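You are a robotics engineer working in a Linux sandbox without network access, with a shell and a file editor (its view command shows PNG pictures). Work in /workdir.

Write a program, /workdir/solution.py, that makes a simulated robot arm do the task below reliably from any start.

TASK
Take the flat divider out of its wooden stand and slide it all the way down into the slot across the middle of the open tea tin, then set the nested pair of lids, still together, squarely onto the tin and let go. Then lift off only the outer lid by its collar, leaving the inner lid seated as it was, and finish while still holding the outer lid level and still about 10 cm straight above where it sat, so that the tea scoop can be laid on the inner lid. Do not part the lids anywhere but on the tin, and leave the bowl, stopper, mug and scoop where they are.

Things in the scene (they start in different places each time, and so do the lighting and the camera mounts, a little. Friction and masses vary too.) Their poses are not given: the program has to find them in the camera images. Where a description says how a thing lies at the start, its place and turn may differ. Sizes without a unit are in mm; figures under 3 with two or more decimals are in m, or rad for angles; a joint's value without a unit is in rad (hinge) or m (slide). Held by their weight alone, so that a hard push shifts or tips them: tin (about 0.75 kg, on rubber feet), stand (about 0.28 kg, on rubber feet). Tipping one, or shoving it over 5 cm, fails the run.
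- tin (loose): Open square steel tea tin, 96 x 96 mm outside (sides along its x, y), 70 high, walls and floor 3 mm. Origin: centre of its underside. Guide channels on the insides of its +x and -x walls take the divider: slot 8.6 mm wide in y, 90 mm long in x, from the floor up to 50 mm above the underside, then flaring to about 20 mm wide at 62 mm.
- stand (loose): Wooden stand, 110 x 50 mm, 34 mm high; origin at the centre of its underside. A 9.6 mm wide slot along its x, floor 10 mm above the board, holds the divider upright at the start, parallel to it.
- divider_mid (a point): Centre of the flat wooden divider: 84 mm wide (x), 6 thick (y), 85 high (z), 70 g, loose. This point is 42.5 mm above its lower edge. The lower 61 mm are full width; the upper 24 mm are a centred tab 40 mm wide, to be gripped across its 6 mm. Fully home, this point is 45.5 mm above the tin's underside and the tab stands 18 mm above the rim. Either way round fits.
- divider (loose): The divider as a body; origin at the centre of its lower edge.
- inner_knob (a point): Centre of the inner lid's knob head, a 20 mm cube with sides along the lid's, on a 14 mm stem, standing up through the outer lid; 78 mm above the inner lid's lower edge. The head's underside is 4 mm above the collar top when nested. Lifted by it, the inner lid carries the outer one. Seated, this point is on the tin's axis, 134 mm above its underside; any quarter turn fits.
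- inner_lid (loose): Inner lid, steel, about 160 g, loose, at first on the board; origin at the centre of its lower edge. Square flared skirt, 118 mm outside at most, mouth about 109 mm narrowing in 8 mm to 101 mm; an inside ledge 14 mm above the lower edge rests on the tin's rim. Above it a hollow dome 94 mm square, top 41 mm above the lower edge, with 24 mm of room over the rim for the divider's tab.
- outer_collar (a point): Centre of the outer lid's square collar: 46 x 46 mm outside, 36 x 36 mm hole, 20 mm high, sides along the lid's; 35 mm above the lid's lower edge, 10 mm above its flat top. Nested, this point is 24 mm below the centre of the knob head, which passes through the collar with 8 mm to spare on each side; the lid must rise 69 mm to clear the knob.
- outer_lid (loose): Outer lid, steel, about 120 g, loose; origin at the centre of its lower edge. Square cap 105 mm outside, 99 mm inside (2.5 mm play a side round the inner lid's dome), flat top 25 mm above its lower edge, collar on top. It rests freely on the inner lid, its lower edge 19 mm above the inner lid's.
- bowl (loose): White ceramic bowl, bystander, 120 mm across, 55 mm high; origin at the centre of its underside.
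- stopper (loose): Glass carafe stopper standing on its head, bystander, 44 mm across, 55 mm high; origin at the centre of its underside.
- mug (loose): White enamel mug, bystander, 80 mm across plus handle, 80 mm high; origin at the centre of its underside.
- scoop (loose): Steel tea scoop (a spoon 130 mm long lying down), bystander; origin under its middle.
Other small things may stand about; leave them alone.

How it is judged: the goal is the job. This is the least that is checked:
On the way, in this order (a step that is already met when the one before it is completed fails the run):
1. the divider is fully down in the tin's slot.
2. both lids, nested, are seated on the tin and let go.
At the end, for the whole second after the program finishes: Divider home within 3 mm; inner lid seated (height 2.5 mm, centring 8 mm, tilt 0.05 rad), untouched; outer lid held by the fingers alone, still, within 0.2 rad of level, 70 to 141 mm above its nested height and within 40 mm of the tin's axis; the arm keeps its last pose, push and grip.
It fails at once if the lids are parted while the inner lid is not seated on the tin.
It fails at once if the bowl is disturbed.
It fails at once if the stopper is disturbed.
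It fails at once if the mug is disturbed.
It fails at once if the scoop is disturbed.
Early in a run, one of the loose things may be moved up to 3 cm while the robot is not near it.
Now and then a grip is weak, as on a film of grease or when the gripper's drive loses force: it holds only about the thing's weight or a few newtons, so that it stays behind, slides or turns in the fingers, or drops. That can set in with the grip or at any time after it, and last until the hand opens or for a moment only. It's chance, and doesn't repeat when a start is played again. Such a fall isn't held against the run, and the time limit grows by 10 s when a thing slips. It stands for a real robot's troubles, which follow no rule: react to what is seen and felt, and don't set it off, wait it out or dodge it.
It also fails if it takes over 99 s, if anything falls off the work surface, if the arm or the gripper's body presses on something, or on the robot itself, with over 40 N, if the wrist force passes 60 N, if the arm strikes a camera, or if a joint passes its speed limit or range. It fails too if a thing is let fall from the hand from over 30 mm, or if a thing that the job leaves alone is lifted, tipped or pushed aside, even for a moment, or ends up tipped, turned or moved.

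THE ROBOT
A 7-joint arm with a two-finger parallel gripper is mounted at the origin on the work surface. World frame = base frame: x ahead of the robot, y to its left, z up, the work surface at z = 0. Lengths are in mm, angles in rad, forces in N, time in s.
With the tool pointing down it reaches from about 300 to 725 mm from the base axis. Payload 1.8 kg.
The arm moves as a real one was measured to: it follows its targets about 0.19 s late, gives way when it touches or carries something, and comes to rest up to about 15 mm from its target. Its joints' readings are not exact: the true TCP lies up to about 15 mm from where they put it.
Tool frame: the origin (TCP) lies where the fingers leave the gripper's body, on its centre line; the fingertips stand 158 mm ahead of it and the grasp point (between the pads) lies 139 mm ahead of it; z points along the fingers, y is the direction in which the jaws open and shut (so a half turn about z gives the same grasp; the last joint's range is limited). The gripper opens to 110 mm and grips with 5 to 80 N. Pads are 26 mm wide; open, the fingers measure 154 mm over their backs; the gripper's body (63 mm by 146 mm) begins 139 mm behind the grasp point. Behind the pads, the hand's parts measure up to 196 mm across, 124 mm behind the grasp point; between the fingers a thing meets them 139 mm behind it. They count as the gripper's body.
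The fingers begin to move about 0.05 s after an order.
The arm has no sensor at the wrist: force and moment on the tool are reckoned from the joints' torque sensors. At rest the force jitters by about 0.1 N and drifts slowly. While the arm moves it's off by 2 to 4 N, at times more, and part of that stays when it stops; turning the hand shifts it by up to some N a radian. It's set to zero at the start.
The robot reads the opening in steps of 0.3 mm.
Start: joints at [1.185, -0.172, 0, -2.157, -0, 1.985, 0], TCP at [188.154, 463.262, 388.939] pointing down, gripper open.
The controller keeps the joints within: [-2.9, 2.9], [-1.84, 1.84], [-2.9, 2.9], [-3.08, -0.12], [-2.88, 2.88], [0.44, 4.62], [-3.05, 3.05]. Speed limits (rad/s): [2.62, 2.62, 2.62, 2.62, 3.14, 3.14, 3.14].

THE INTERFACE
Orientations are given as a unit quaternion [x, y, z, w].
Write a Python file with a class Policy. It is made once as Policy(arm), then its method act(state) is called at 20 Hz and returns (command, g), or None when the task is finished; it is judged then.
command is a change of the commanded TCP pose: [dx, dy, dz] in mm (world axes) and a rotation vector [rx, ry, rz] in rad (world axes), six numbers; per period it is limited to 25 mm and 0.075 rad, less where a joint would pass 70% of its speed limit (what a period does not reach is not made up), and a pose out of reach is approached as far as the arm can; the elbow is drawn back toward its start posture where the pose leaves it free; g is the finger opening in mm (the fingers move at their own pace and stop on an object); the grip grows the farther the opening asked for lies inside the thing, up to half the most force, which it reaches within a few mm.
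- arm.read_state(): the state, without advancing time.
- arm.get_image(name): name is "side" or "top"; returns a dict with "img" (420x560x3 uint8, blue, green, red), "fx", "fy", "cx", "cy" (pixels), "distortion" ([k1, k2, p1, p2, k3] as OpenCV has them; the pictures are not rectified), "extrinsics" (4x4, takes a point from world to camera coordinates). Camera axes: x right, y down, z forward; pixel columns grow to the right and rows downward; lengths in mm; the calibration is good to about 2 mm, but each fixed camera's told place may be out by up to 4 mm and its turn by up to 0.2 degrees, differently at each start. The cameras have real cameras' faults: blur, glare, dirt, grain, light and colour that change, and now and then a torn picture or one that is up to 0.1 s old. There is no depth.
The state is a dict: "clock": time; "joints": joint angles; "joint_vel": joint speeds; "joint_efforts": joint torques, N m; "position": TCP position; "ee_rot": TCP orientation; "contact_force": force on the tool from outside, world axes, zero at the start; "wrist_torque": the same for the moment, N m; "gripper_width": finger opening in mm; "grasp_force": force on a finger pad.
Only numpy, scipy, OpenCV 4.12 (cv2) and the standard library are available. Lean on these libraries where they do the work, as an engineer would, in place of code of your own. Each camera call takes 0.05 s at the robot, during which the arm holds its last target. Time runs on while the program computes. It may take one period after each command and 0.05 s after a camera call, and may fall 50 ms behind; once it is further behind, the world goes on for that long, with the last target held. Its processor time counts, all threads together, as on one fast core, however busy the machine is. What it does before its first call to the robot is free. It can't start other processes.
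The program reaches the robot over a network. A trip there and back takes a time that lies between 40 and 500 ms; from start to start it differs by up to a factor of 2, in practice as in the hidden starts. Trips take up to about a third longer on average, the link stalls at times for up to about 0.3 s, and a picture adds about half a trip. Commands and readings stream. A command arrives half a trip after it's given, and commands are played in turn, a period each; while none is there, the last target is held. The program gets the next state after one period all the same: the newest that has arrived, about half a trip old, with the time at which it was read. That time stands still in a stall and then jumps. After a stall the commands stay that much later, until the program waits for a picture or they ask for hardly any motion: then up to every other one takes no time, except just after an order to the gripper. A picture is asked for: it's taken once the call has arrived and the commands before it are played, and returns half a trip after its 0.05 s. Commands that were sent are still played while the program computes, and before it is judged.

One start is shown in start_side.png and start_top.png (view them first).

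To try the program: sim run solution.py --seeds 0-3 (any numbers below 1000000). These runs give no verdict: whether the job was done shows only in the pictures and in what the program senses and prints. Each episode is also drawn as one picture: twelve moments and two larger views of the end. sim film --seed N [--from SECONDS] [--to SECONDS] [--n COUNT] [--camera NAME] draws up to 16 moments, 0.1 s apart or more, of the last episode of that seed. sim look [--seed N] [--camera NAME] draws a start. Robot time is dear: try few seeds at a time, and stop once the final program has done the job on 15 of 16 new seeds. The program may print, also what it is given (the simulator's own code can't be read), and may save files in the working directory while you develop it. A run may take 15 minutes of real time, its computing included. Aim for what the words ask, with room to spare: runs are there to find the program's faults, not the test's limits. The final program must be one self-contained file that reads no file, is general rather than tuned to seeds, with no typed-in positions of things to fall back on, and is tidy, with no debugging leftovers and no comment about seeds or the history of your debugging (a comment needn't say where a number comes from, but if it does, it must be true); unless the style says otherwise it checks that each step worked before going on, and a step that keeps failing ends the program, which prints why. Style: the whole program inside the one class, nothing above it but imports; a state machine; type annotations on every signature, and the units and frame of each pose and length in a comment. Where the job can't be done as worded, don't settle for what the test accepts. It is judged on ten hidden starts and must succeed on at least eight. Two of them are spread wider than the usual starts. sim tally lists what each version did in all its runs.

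```bash
cd /workdir; ls -la; sim --help; nproc; python3 -c "import scipy,cv2,numpy;print(scipy.__version__,cv2.__version__,numpy.__version__)"
```

View /workdir/start_side.png

View /workdir/start_top.png

```text
total 560
drwxr-xr-x  3 agent agent   4096 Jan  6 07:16 .
drwxr-xr-x 23 root  root    4096 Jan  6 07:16 ..
drwxr-xr-x  2 agent agent   4096 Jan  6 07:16 pics
-rw-r--r--  1 agent agent 347606 Jan  1  1970 start_side.png
-rw-r--r--  1 agent agent 211695 Jan  1  1970 start_top.png
usage: sim [-h] {run,look,film,tally} ...

positional arguments:
  {run,look,film,tally}

options:
  -h, --help            show this help message and exit
4
1.16.1 4.12.0 2.3.5
```

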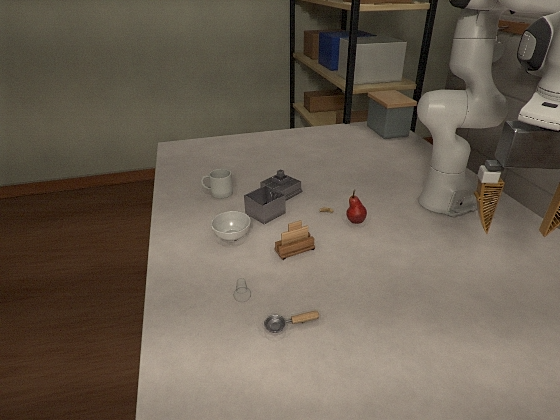

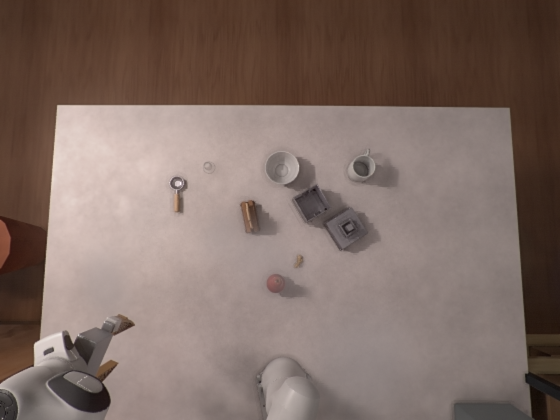

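```bash
cd /workdir; for c in run look film tally; do sim $c --help; done; ls pics; sim tally
```

```bash
cd /workdir; python3 -c "
import cv2
a=cv2.imread('start_side.png')[150:290,190:370];b=cv2.imread('start_top.png')[140:280,220:400]
import numpy as np
cv2.imwrite('z.png',np.hstack([cv2.resize(x,None,fx=5,fy=5,interpolation=cv2.INTER_CUBIC) for x in (a,b)]))"
```

View /workdir/z.png

```text
usage: sim run [-h] [--seeds SEEDS] [--film] program

positional arguments:
  program

options:
  -h, --help     show this help message and exit
  --seeds SEEDS
  --film
usage: sim look [-h] [--seed SEED] [--camera CAMERA]

options:
  -h, --help       show this help message and exit
  --seed SEED
  --camera CAMERA
usage: sim film [-h] [--seed SEED] [--from START] [--to STOP] [--n N]
                [--camera CAMERA]

options:
  -h, --help       show this help message and exit
  --seed SEED
  --from START
  --to STOP
  --n N
  --camera CAMERA
usage: sim tally [-h] [program]

positional arguments:
  program

options:
  -h, --help  show this help message and exit
no runs yet
```

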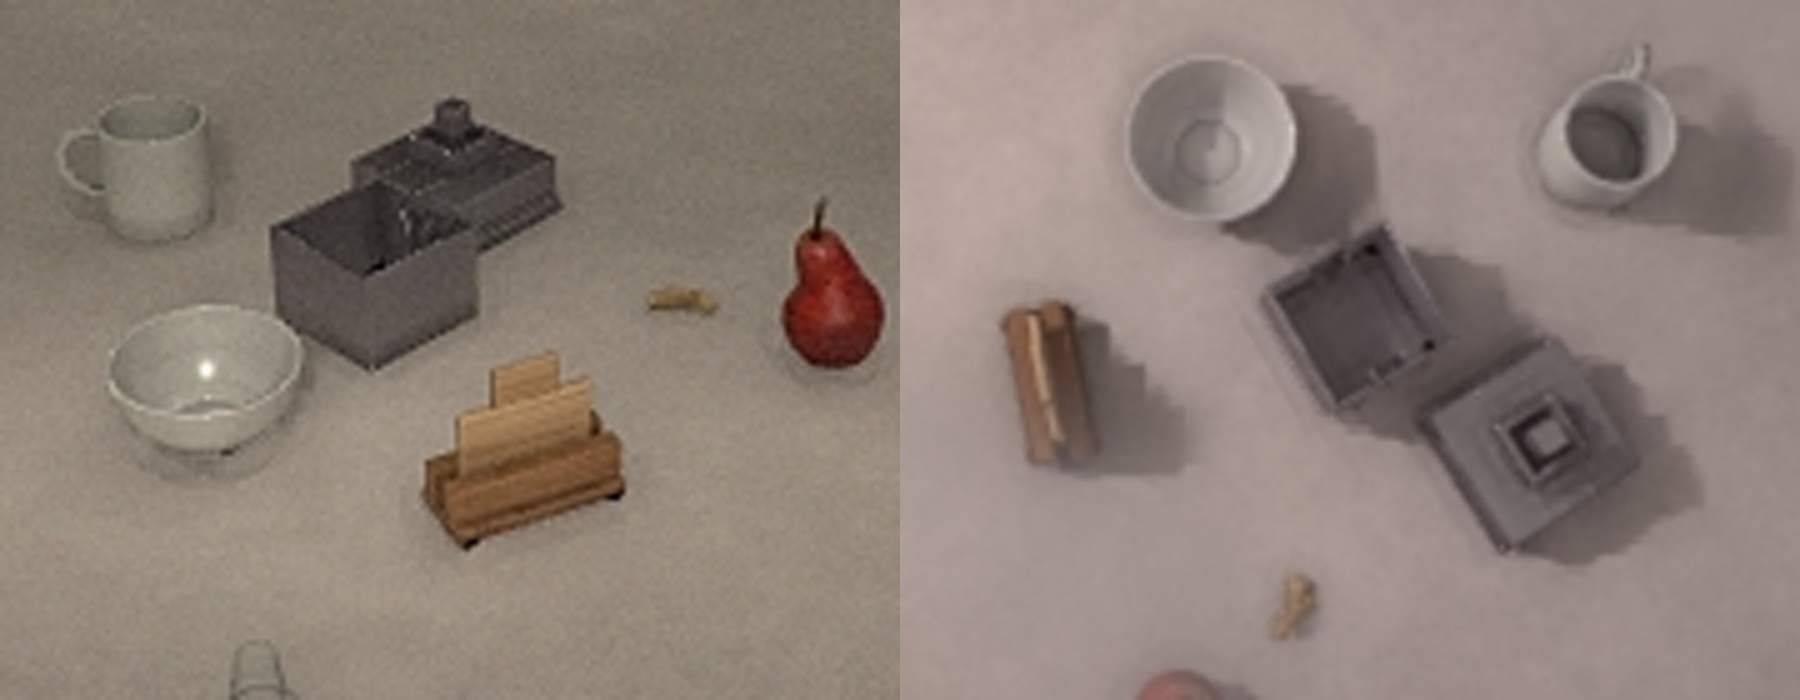

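```bash
cd /workdir; time sim look --seed 0; sim look --seed 1 --camera top; ls pics
```

```text
picture: /workdir/pics/look_1.png
picture: /workdir/pics/look_2.png
look_1.png
look_2.png

real	0m14.237s
user	0m0.032s
sys	0m0.033s
```

View /workdir/pics/look_1.png

View /workdir/pics/look_2.png

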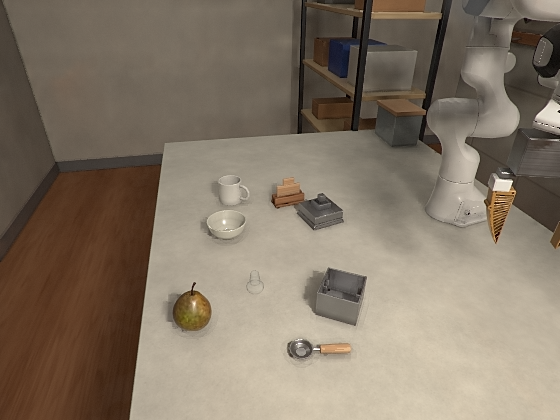

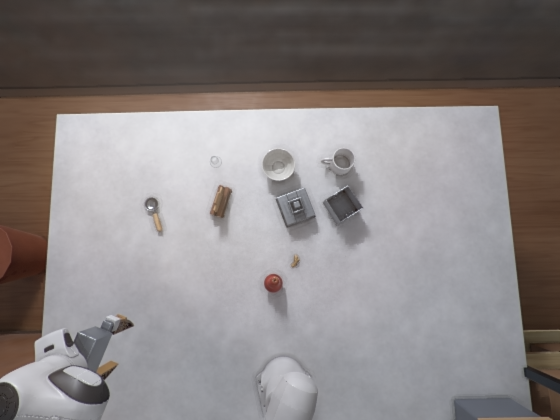

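```bash
cd /workdir; mkdir -p dev data; cat > dev/grab.py <<'E'
import numpy as np, pickle, time
class Policy:
    def __init__(s, arm): s.arm=arm
    def act(s, st):
        out=[]
        for i in range(3):
            for n in ('side','top'):
                d=s.arm.get_image(n); d['name']=n; d['state']=s.arm.read_state(); out.append(d)
        tag='%05d'%(int(abs(out[0]['extrinsics'][0][3])*1e4)%100000)
        pickle.dump(out,open('/workdir/data/g_%s.pkl'%tag,'wb'))
        print(tag,[round(o['state']['clock'],2) for o in out])
        for o in out[:2]:
            E=np.array(o['extrinsics']); print(o['name'],o['fx'],o['fy'],o['cx'],o['cy'],np.round(o['distortion'],3),np.round(-E[:3,:3].T@E[:3,3]),np.round(E[2,:3],2))
        print(st)
        return None
E
time sim run dev/grab.py --seeds 0-11; sim tally
```

```text
seed 0: ran (3.04 s)
  peaks (forces smoothed over 0.04 s; joint_speed as a share of its limit): {'wrist_N': 0.04, 'joint_speed': 0.0}
  printed:
    67798 [0.22, 0.51, 0.79, 1.08, 1.38, 1.67]
    side 378.0991666666667 377.6208333333334 283.57166666666666 209.75083333333333 [-0.056  0.064  0.001  0.001 -0.021] [794. 949. 670.] [-0.19 -0.83 -0.52]
    top 341.34625 340.92625 278.51125 211.2325 [-0.054  0.062  0.     0.001 -0.02 ] [4.320e+02 1.000e+00 1.207e+03] [ 0.12 -0.   -0.99]
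    {'clock': 0.0, 'joints': array([ 1.18499696e+00, -1.71112145e-01,  6.12052701e-06, -2.15650891e+00,
            7.96333164e-08,  1.98495349e+00,  5.70609776e-06]), 'joint_vel': array([-0.001284  , -0.00048666, -0.00111708, -0.00021663,  0.0003513 ,
            0.00208669,  0.00015794]), 'joint_efforts': array([-8.95348457e-03, -2.70074735e+01, -1.83283258e-01,  2.51112071e+01,
            7.46390719e-01,  2.62004796e+00,  5.70994006e-02]), 'position': array([188.1855543 , 463.34486853, 388.71998089]), 'ee_rot': array([ 8.29547927e-01,  5.58435482e-01, -1.83585990e-04,  1.24172269e-04]), 'contact_force': array([0., 0., 0.]), 'wrist_torque': array([-0.00139752, -0.00090397, -0.0021021 ]), 'grasp_force': 0.0, 'gripper_width': 110.432}
seed 1: ran (3.1 s)
  peaks (forces smoothed over 0.04 s; joint_speed as a share of its limit): {'wrist_N': 0.04, 'joint_speed': 0.0}
  printed:
    85720 [0.22, 0.5, 0.82, 1.12, 1.42, 1.72]
    side 378.0991666666667 377.6208333333334 283.57166666666666 209.75083333333333 [-0.056  0.064  0.001  0.001 -0.021] [793. 964. 684.] [-0.2  -0.83 -0.53]
    top 341.34625 340.92625 278.51125 211.2325 [-0.054  0.062  0.     0.001 -0.02 ] [ 417.   11. 1230.] [ 0.13 -0.   -0.99]
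    {'clock': 0.0, 'joints': array([ 1.18500072e+00, -1.71108706e-01,  8.87926454e-07, -2.15651264e+00,
            1.13954810e-06,  1.98496342e+00, -1.71015047e-06]), 'joint_vel': array([-1.09760209e-03, -1.32673740e-05,  1.31489490e-03,  8.86110501e-04,
            5.11311949e-04,  1.11911961e-03,  5.23133645e-04]), 'joint_efforts': array([-7.69002821e-03, -2.69980722e+01, -1.78763703e-01,  2.51223983e+01,
            7.54765292e-01,  2.62365872e+00,  5.69522013e-02]), 'position': array([188.18651903, 463.34563727, 388.71736864]), 'ee_rot': array([ 8.29546368e-01,  5.58437799e-01, -1.82965150e-04,  1.22631331e-04]), 'contact_force': array([0., 0., 0.]), 'wrist_torque': array([ 0.00207437, -0.00474607,  0.00140417]), 'grasp_force': 0.0, 'gripper_width': 110.432}
seed 2: ran (3.51 s)
  peaks (forces smoothed over 0.04 s; joint_speed as a share of its limit): {'wrist_N': 0.04, 'joint_speed': 0.0}
  printed:
    25639 [0.26, 0.62, 1.01, 1.38, 1.73, 2.1]
    side 378.0991666666667 377.6208333333334 283.57166666666666 209.75083333333333 [-0.056  0.064  0.001  0.001 -0.021] [789. 967. 706.] [-0.17 -0.82 -0.54]
    top 341.34625 340.92625 278.51125 211.2325 [-0.054  0.062  0.     0.001 -0.02 ] [ 427.   29. 1233.] [ 0.12 -0.03 -0.99]
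    {'clock': 0.0, 'joints': array([ 1.18500577e+00, -1.71108578e-01,  3.30110862e-06, -2.15650926e+00,
           -2.94261835e-06,  1.98496643e+00,  7.90382306e-07]), 'joint_vel': array([ 0.00078531,  0.00049532,  0.00070251, -0.00114593,  0.00035395,
            0.00046871,  0.0001291 ]), 'joint_efforts': array([-9.12308789e-03, -2.70067015e+01, -1.92814712e-01,  2.51111046e+01,
            7.48966310e-01,  2.62068601e+00,  4.69303918e-02]), 'position': array([188.18414366, 463.34821417, 388.71916881]), 'ee_rot': array([ 8.29544533e-01,  5.58440525e-01, -1.79207231e-04,  1.22602765e-04]), 'contact_force': array([0., 0., 0.]), 'wrist_torque': array([ 0.00052242,  0.00272552, -0.00148442]), 'grasp_force': 0.0, 'gripper_width': 110.432}
seed 3: ran (3.27 s)
  peaks (forces smoothed over 0.04 s; joint_speed as a share of its limit): {'wrist_N': 0.04, 'joint_speed': 0.0}
  printed:
    23588 [0.23, 0.56, 0.89, 1.22, 1.54, 1.87]
    side 378.0991666666667 377.6208333333334 283.57166666666666 209.75083333333333 [-0.056  0.064  0.001  0.001 -0.021] [773. 971. 670.] [-0.19 -0.84 -0.5 ]
    top 341.34625 340.92625 278.51125 211.2325 [-0.054  0.062  0.     0.001 -0.02 ] [ 440.   12. 1234.] [ 0.09  0.01 -1.  ]
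    {'clock': 0.0, 'joints': array([ 1.18500213e+00, -1.71109253e-01, -4.46440527e-07, -2.15650968e+00,
            6.18944158e-06,  1.98496144e+00,  1.97351798e-06]), 'joint_vel': array([ 1.19935092e-04,  7.46901453e-04, -3.12948003e-04, -8.49141688e-04,
           -2.63614380e-04, -6.24050042e-04, -3.71282036e-05]), 'joint_efforts': array([ 4.21697564e-04, -2.70026869e+01, -1.87906389e-01,  2.51025188e+01,
            7.48721893e-01,  2.62614277e+00,  5.89142960e-02]), 'position': array([188.18598292, 463.3462768 , 388.71886646]), 'ee_rot': array([ 8.29547937e-01,  5.58435468e-01, -1.83685203e-04,  1.20193456e-04]), 'contact_force': array([0., 0., 0.]), 'wrist_torque': array([-0.00138059, -0.00191926, -0.00293489]), 'grasp_force': 0.0, 'gripper_width': 110.432}
seed 4: ran (3.65 s)
  peaks (forces smoothed over 0.04 s; joint_speed as a share of its limit): {'wrist_N': 0.04, 'joint_speed': 0.0}
  printed:
    00508 [0.28, 0.68, 1.07, 1.47, 1.85, 2.23]
    side 378.0991666666667 377.6208333333334 283.57166666666666 209.75083333333333 [-0.056  0.064  0.001  0.001 -0.021] [809. 938. 699.] [-0.23 -0.82 -0.53]
    top 341.34625 340.92625 278.51125 211.2325 [-0.054  0.062  0.     0.001 -0.02 ] [ 418.   -2. 1234.] [ 0.13  0.02 -0.99]
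    {'clock': 0.0, 'joints': array([ 1.18500160e+00, -1.71108548e-01,  2.24158693e-06, -2.15650668e+00,
            1.92222908e-06,  1.98496118e+00, -6.16869474e-06]), 'joint_vel': array([-3.77853198e-04, -5.24800320e-04, -6.46597411e-04,  8.39955792e-05,
            2.25273034e-04, -1.03796277e-04, -4.04332347e-05]), 'joint_efforts': array([-5.74926267e-03, -2.70143101e+01, -1.91341935e-01,  2.51128287e+01,
            7.44445118e-01,  2.63306265e+00,  4.46529244e-02]), 'position': array([188.18582742, 463.34720556, 388.71991346]), 'ee_rot': array([ 8.29544592e-01,  5.58440438e-01, -1.81617615e-04,  1.21431001e-04]), 'contact_force': array([0., 0., 0.]), 'wrist_torque': array([ 0.00545131, -0.00391536,  0.00585408]), 'grasp_force': 0.0, 'gripper_width': 110.432}
seed 5: ran (2.96 s)
  peaks (forces smoothed over 0.04 s; joint_speed as a share of its limit): {'wrist_N': 0.04, 'joint_speed': 0.0}
  printed:
    78192 [0.19, 0.47, 0.74, 1.02, 1.31, 1.59]
    side 378.0991666666667 377.6208333333334 283.57166666666666 209.75083333333333 [-0.056  0.064  0.001  0.001 -0.021] [777. 961. 689.] [-0.19 -0.84 -0.52]
    top 341.34625 340.92625 278.51125 211.2325 [-0.054  0.062  0.     0.001 -0.02 ] [ 426.   23. 1221.] [ 0.11 -0.02 -0.99]
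    {'clock': 0.0, 'joints': array([ 1.18500241e+00, -1.71112527e-01,  1.26596663e-06, -2.15651541e+00,
            2.63499525e-06,  1.98495647e+00, -7.30511426e-06]), 'joint_vel': array([-0.00063452, -0.00108868,  0.00032623, -0.00023651,  0.00029826,
           -0.00145615, -0.00077949]), 'joint_efforts': array([-1.82799765e-03, -2.70165935e+01, -1.82725481e-01,  2.50981914e+01,
            7.42748629e-01,  2.61835121e+00,  6.09359352e-02]), 'position': array([188.18450701, 463.34399149, 388.71736251]), 'ee_rot': array([ 8.29544396e-01,  5.58440727e-01, -1.85772692e-04,  1.23734569e-04]), 'contact_force': array([0., 0., 0.]), 'wrist_torque': array([-0.0004607 ,  0.00123314,  0.00197674]), 'grasp_force': 0.0, 'gripper_width': 110.432}
seed 6: ran (3.31 s)
  peaks (forces smoothed over 0.04 s; joint_speed as a share of its limit): {'wrist_N': 0.04, 'joint_speed': 0.0}
  printed:
    69306 [0.23, 0.53, 0.83, 1.27, 1.58, 1.92]
    side 378.0991666666667 377.6208333333334 283.57166666666666 209.75083333333333 [-0.056  0.064  0.001  0.001 -0.021] [795. 948. 682.] [-0.21 -0.83 -0.51]
    top 341.34625 340.92625 278.51125 211.2325 [-0.054  0.062  0.     0.001 -0.02 ] [ 454.   -3. 1222.] [ 0.1  -0.   -0.99]
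    {'clock': 0.0, 'joints': array([ 1.18499663e+00, -1.71113143e-01,  1.13044392e-06, -2.15651129e+00,
           -4.18954827e-06,  1.98496578e+00, -8.13251654e-07]), 'joint_vel': array([ 7.47319240e-05, -6.24589512e-04, -4.68167167e-04,  1.78282152e-04,
           -4.17086473e-06, -1.81675018e-04,  8.02830405e-05]), 'joint_efforts': array([ 2.22350898e-03, -2.69985594e+01, -1.82882042e-01,  2.51128936e+01,
            7.38594427e-01,  2.62550500e+00,  5.03883863e-02]), 'position': array([188.18920031, 463.34515997, 388.72043268]), 'ee_rot': array([ 8.29547095e-01,  5.58436721e-01, -1.78212113e-04,  1.22396373e-04]), 'contact_force': array([0., 0., 0.]), 'wrist_torque': array([0.00239827, 0.00087276, 0.00111233]), 'grasp_force': 0.0, 'gripper_width': 110.432}
seed 7: ran (3.39 s)
  peaks (forces smoothed over 0.04 s; joint_speed as a share of its limit): {'wrist_N': 0.04, 'joint_speed': 0.0}
  printed:
    50343 [0.25, 0.61, 0.94, 1.3, 1.64, 1.99]
    side 378.0991666666667 377.6208333333334 283.57166666666666 209.75083333333333 [-0.056  0.064  0.001  0.001 -0.021] [776. 944. 690.] [-0.19 -0.81 -0.55]
    top 341.34625 340.92625 278.51125 211.2325 [-0.054  0.062  0.     0.001 -0.02 ] [ 415.    3. 1213.] [ 0.13  0.02 -0.99]
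    {'clock': 0.0, 'joints': array([ 1.18499800e+00, -1.71108421e-01,  3.30990700e-07, -2.15651685e+00,
            1.95247580e-06,  1.98495768e+00, -1.01047520e-06]), 'joint_vel': array([ 4.84019984e-05,  1.53149900e-04,  9.84674498e-04, -9.47175051e-04,
            2.06113561e-04,  6.50237624e-04, -5.17779897e-04]), 'joint_efforts': array([ 1.03370816e-02, -2.70132205e+01, -1.98517880e-01,  2.51215935e+01,
            7.43753880e-01,  2.60994059e+00,  5.77903774e-02]), 'position': array([188.18709945, 463.34301594, 388.7147347 ]), 'ee_rot': array([ 8.29547565e-01,  5.58436019e-01, -1.87439565e-04,  1.25137409e-04]), 'contact_force': array([0., 0., 0.]), 'wrist_torque': array([-0.0029275 ,  0.00196051,  0.00531113]), 'grasp_force': 0.0, 'gripper_width': 110.432}
seed 8: ran (3.37 s)
  peaks (forces smoothed over 0.04 s; joint_speed as a share of its limit): {'wrist_N': 0.04, 'joint_speed': 0.0}
  printed:
    88513 [0.27, 0.61, 0.94, 1.3, 1.62, 1.98]
    side 378.0991666666667 377.6208333333334 283.57166666666666 209.75083333333333 [-0.056  0.064  0.001  0.001 -0.021] [809. 952. 707.] [-0.21 -0.82 -0.53]
    top 341.34625 340.92625 278.51125 211.2325 [-0.054  0.062  0.     0.001 -0.02 ] [ 448.   21. 1224.] [ 0.1  -0.02 -0.99]
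    {'clock': 0.0, 'joints': array([ 1.18500095e+00, -1.71111001e-01, -5.55734635e-06, -2.15650715e+00,
            4.52359694e-06,  1.98496695e+00,  2.60914444e-06]), 'joint_vel': array([ 4.16004275e-05,  5.65208767e-05, -3.78822022e-05,  9.16873835e-05,
            9.52094329e-05, -7.75060453e-04, -1.13184820e-03]), 'joint_efforts': array([ 1.00786621e-02, -2.70153638e+01, -1.89676711e-01,  2.51014666e+01,
            7.50785614e-01,  2.62155040e+00,  4.89480714e-02]), 'position': array([188.18973637, 463.34652008, 388.72142523]), 'ee_rot': array([ 8.29549662e-01,  5.58432907e-01, -1.79438077e-04,  1.17728176e-04]), 'contact_force': array([0., 0., 0.]), 'wrist_torque': array([-0.00059966,  0.00322531, -0.00343019]), 'grasp_force': 0.0, 'gripper_width': 110.432}
seed 9: ran (3.24 s)
  peaks (forces smoothed over 0.04 s; joint_speed as a share of its limit): {'wrist_N': 0.04, 'joint_speed': 0.0}
  printed:
    46983 [0.23, 0.57, 0.89, 1.2, 1.52, 1.85]
    side 378.0991666666667 377.6208333333334 283.57166666666666 209.75083333333333 [-0.056  0.064  0.001  0.001 -0.021] [807. 965. 694.] [-0.19 -0.82 -0.53]
    top 341.34625 340.92625 278.51125 211.2325 [-0.054  0.062  0.     0.001 -0.02 ] [ 425.   10. 1233.] [ 0.13 -0.   -0.99]
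    {'clock': 0.0, 'joints': array([ 1.18500547e+00, -1.71113998e-01,  7.10120995e-06, -2.15650256e+00,
           -4.00223061e-06,  1.98496393e+00,  5.96148135e-07]), 'joint_vel': array([-3.90631190e-04, -4.00957020e-05,  1.52775251e-04, -8.20798956e-04,
           -2.60963029e-04,  2.99229651e-04,  1.56574770e-04]), 'joint_efforts': array([-1.33880476e-02, -2.70150610e+01, -1.75531814e-01,  2.51133966e+01,
            7.42093800e-01,  2.61449364e+00,  4.36436894e-02]), 'position': array([188.1830365 , 463.34977344, 388.72482471]), 'ee_rot': array([ 8.29543399e-01,  5.58442213e-01, -1.74766102e-04,  1.20588115e-04]), 'contact_force': array([0., 0., 0.]), 'wrist_torque': array([ 0.0011402 ,  0.0033706 , -0.00019614]), 'grasp_force': 0.0, 'gripper_width': 110.432}
seed 10: ran (3.75 s)
  peaks (forces smoothed over 0.04 s; joint_speed as a share of its limit): {'wrist_N': 0.04, 'joint_speed': 0.0}
  printed:
    65965 [0.28, 0.66, 1.17, 1.55, 1.96, 2.33]
    side 378.0991666666667 377.6208333333334 283.57166666666666 209.75083333333333 [-0.056  0.064  0.001  0.001 -0.021] [811. 967. 708.] [-0.2  -0.82 -0.53]
    top 341.34625 340.92625 278.51125 211.2325 [-0.054  0.062  0.     0.001 -0.02 ] [ 453.    3. 1240.] [ 0.08 -0.01 -1.  ]
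    {'clock': 0.0, 'joints': array([ 1.18500067e+00, -1.71104802e-01,  1.21544367e-06, -2.15650697e+00,
            2.99660383e-06,  1.98495833e+00, -3.39679613e-06]), 'joint_vel': array([ 0.00076603, -0.00038655,  0.00025238, -0.00015584, -0.00023923,
           -0.00040725, -0.0005904 ]), 'joint_efforts': array([ 1.87179924e-03, -2.69957678e+01, -1.86342975e-01,  2.51020644e+01,
            7.53280829e-01,  2.62452731e+00,  4.36341115e-02]), 'position': array([188.18644293, 463.34650833, 388.71764989]), 'ee_rot': array([ 8.29546029e-01,  5.58438302e-01, -1.84800621e-04,  1.22875773e-04]), 'contact_force': array([0., 0., 0.]), 'wrist_torque': array([ 0.00333861, -0.00339703,  0.00272151]), 'grasp_force': 0.0, 'gripper_width': 110.432}
seed 11: ran (3.68 s)
  peaks (forces smoothed over 0.04 s; joint_speed as a share of its limit): {'wrist_N': 0.04, 'joint_speed': 0.0}
  printed:
    32970 [0.3, 0.69, 1.07, 1.48, 1.88, 2.27]
    side 378.0991666666667 377.6208333333334 283.57166666666666 209.75083333333333 [-0.056  0.064  0.001  0.001 -0.021] [800. 948. 711.] [-0.22 -0.81 -0.55]
    top 341.34625 340.92625 278.51125 211.2325 [-0.054  0.062  0.     0.001 -0.02 ] [ 424.    4. 1239.] [ 0.12  0.01 -0.99]
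    {'clock': 0.0, 'joints': array([ 1.18500525e+00, -1.71109979e-01, -4.06630349e-06, -2.15651917e+00,
            3.08948357e-06,  1.98496656e+00, -7.08621373e-07]), 'joint_vel': array([-0.00114677, -0.00102726, -0.00025104, -0.00050309, -0.00030915,
           -0.00044584, -0.00103819]), 'joint_efforts': array([ 9.20672389e-03, -2.70033101e+01, -2.04674651e-01,  2.51173025e+01,
            7.36210628e-01,  2.60951862e+00,  5.29500720e-02]), 'position': array([188.18600781, 463.34451344, 388.71519444]), 'ee_rot': array([ 8.29546963e-01,  5.58436914e-01, -1.84576705e-04,  1.22132003e-04]), 'contact_force': array([0., 0., 0.]), 'wrist_torque': array([ 0.00066194, -0.00496823, -0.00339   ]), 'grasp_force': 0.0, 'gripper_width': 110.432}
12 run
version 1, dev/grab.py: 12 runs, on seeds 0-11; peak wrist force 0 N, highest fall 0 mm, largest shift of a thing to be left alone 0 mm
The program as it stands hasn't run.

real	1m23.274s
user	0m0.065s
sys	0m0.016s
```

```bash
cd /workdir; i=0; for t in 67798 85720 25639 23588 00508 78192 69306 50343 88513 46983 65965 32970; do mv data/g_$t.pkl data/s$i.pkl; i=$((i+1)); done
cat > dev/m.py <<'E'
import pickle,cv2,numpy as np
T=[];S=[]
for i in range(12):
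    d=pickle.load(open(f'data/s{i}.pkl','rb'))
    t=np.mean([x['img'] for x in d if x['name']=='top'],0).astype('u1')[130:310,130:430]
    s=np.mean([x['img'] for x in d if x['name']=='side'],0).astype('u1')[150:370,150:420]
    T.append(cv2.resize(t,None,fx=2,fy=2,interpolation=cv2.INTER_CUBIC));S.append(cv2.resize(s,None,fx=1.8,fy=1.8,interpolation=cv2.INTER_CUBIC))
cv2.imwrite('zt.png',np.vstack([np.hstack(T[i:i+3]) for i in range(0,12,3)]))
cv2.imwrite('zs.png',np.vstack([np.hstack(S[i:i+4]) for i in range(0,12,4)]))
E
python3 dev/m.py
```

View /workdir/zt.png

View /workdir/zs.png

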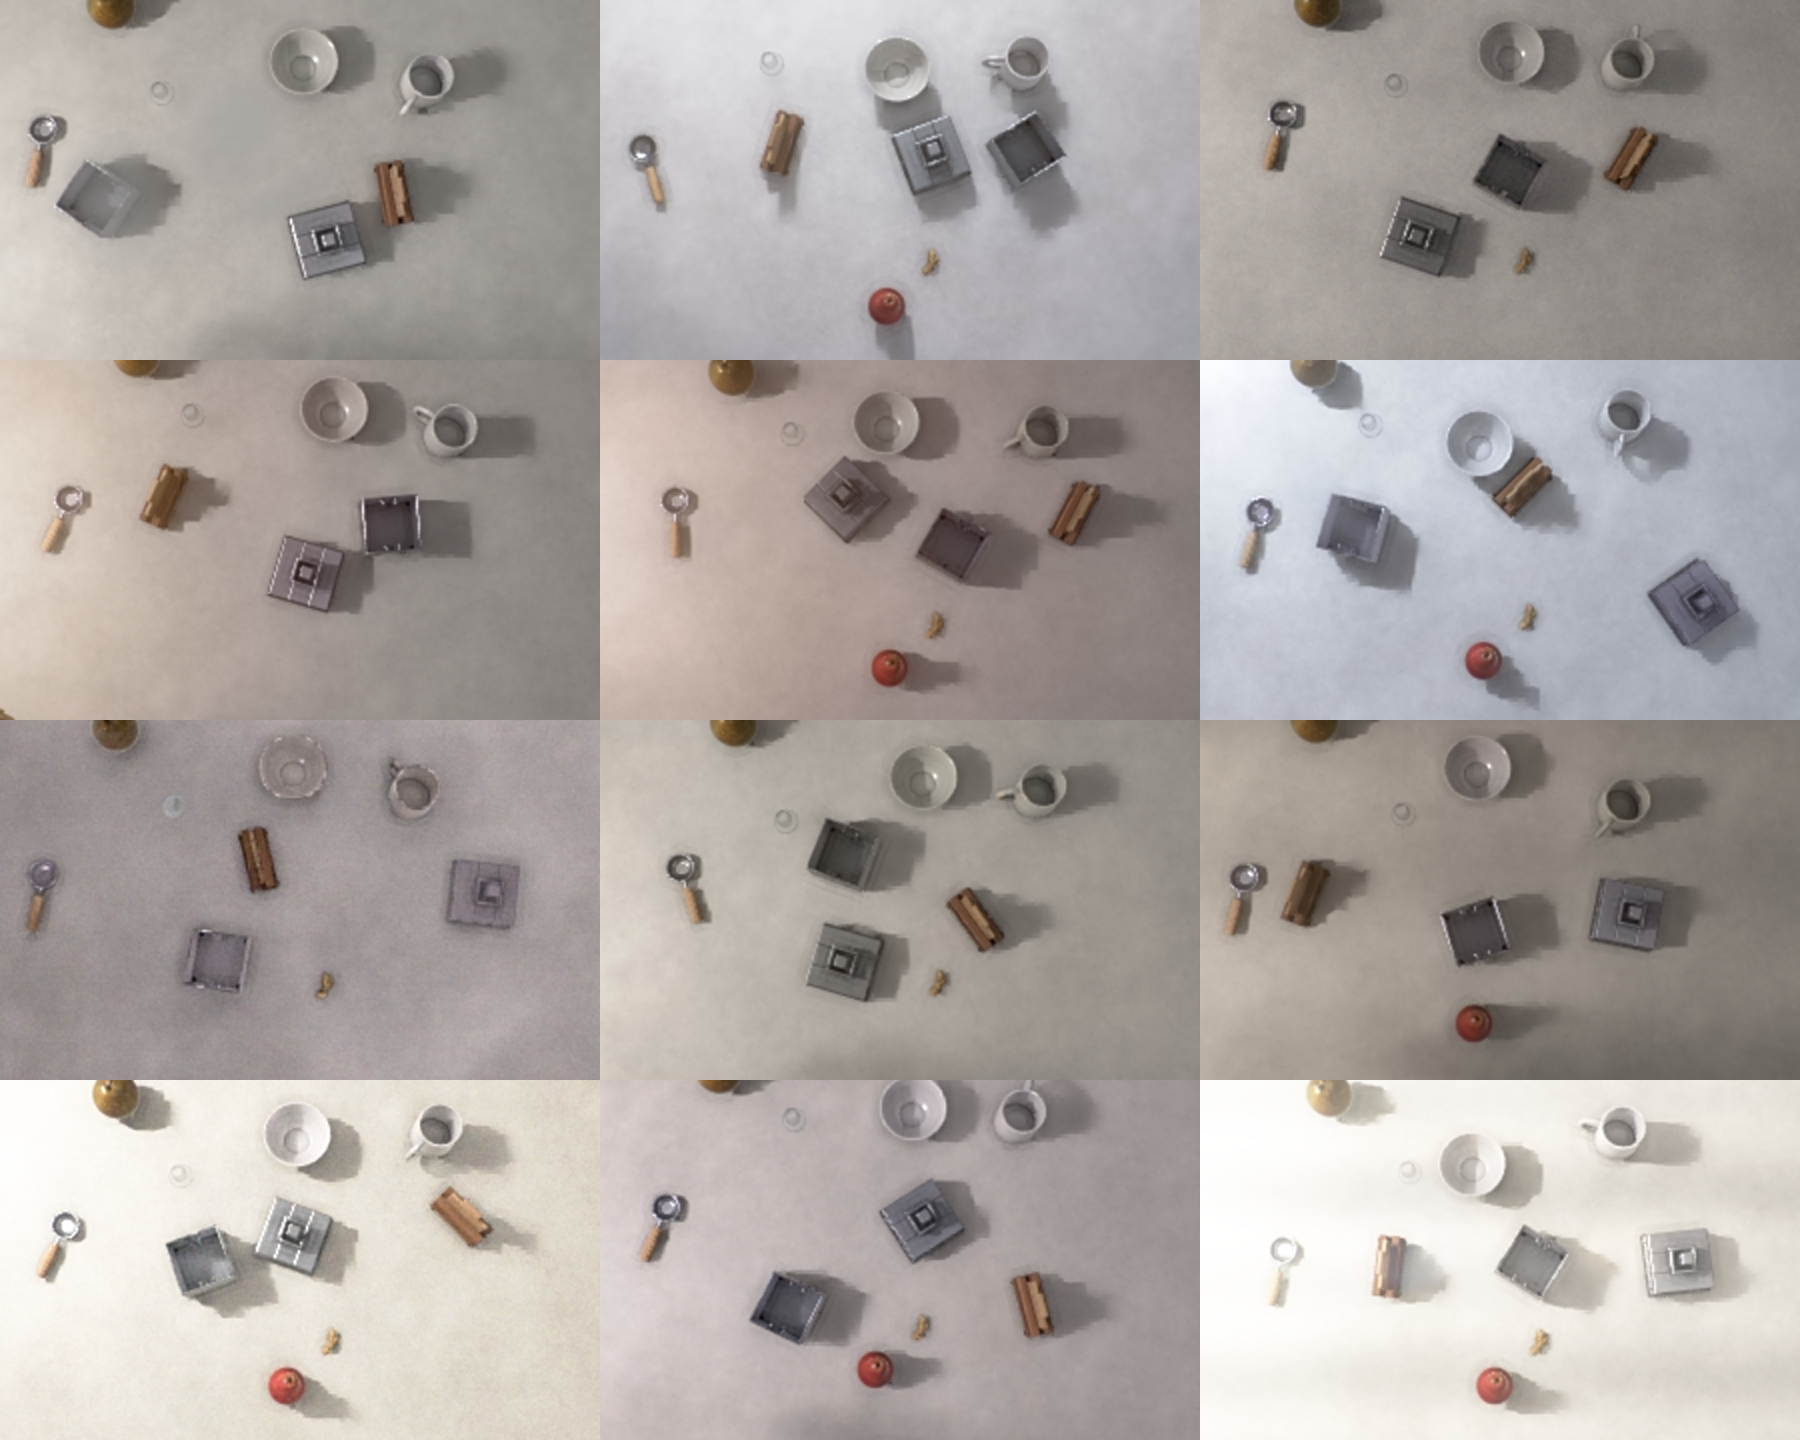

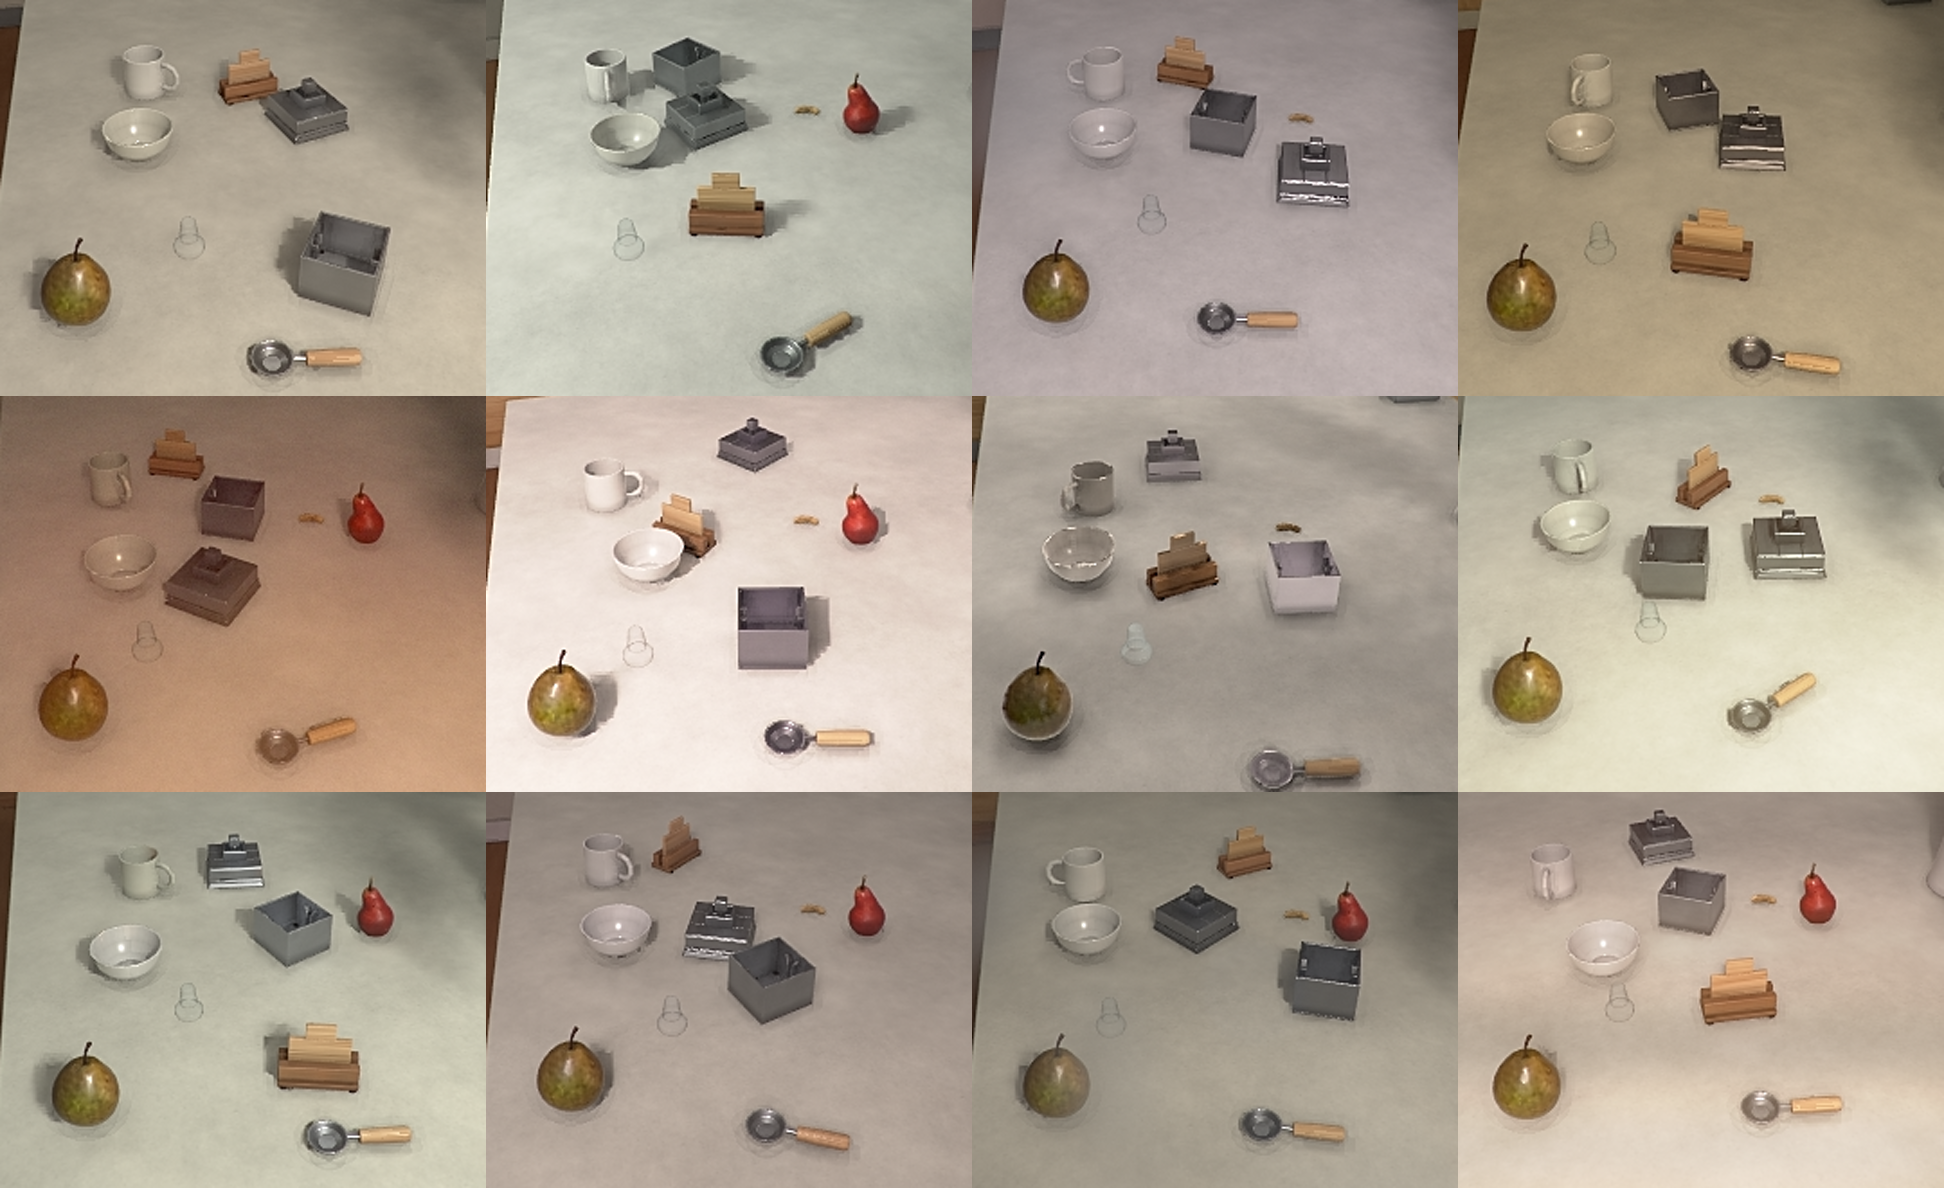

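```bash
cd /workdir; cat > dev/mot.py <<'E'
import numpy as np, pickle
from scipy.spatial.transform import Rotation as R
def down(y): return R.from_euler('z',y)*R.from_euler('x',np.pi)
class Policy:
    def __init__(s, arm):
        s.arm=arm; s.gen=None; s.log=[]; s.pics=[]; s.g=110
    def go(s,p,yaw,v=250,hold=20):
        p0,r0=s.p.copy(),s.r; d=np.array(p)-p0; w=(down(yaw)*r0.inv()).as_rotvec()
        n=int(max(np.linalg.norm(d)/v,np.linalg.norm(w)/0.9)*20*1.5)+1
        f=lambda u:u*u*(3-2*u)
        for i in range(n):
            k=f((i+1)/n)-f(i/n); yield np.r_[d*k,w*k]
        for i in range(hold): yield np.zeros(6)
    def pic(s):
        for n in ('side','top'):
            d=s.arm.get_image(n); d['name']=n; d['state']=s.arm.read_state(); s.pics.append(d)
    def run(s):
        s.pic()
        yield from s.go([480,150,300],0); s.pic()
        for d in ([2,0,0],[2,0,0],[2,0,0],[-2,0,0],[-2,0,0],[-2,0,0],[0,3,0],[0,3,0],[0,-3,0],[0,-3,0],[0,0,3],[0,0,3],[0,0,-3],[0,0,-3]):
            yield from s.go(s.p+d,0,hold=12)
        yield from s.go([480,150,300],1.57); s.pic()
        s.g=30
        yield from s.go([480,-250,300],1.57); s.pic()
        yield from s.go([480,-250,300],0); s.pic()
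        yield from s.go([560,0,300],0.7); s.pic()
        s.g=0
        yield from s.go([420,300,300],-0.5); s.pic()
        s.g=60
        yield from s.go([420,0,300],0); s.pic()
    def act(s, st):
        if s.gen is None:
            s.p=st['position'].copy(); s.r=R.from_quat(st['ee_rot']); s.gen=s.run()
        s.log.append(dict(st,cp=s.p.copy(),cr=s.r.as_quat()))
        c=next(s.gen,None)
        if c is None:
            pickle.dump((s.log,s.pics),open('/workdir/data/mot.pkl','wb')); return None
        s.p+=c[:3]; s.r=R.from_rotvec(c[3:])*s.r
        return c,s.g
E
time sim run dev/mot.py --seeds 2; python3 -c "import matplotlib"
```

```text
seed 2: ran (39.83 s)
  peaks (forces smoothed over 0.04 s; joint_speed as a share of its limit): {'wrist_N': 1.21, 'joint_speed': 0.42}
seed 2 drawn, picture: /workdir/pics/film_13_2.png
1 run

real	1m36.220s
user	0m0.077s
sys	0m0.025s
Traceback (most recent call last):
  File "<string>", line 1, in <module>
    import matplotlib
ModuleNotFoundError: No module named 'matplotlib'
```

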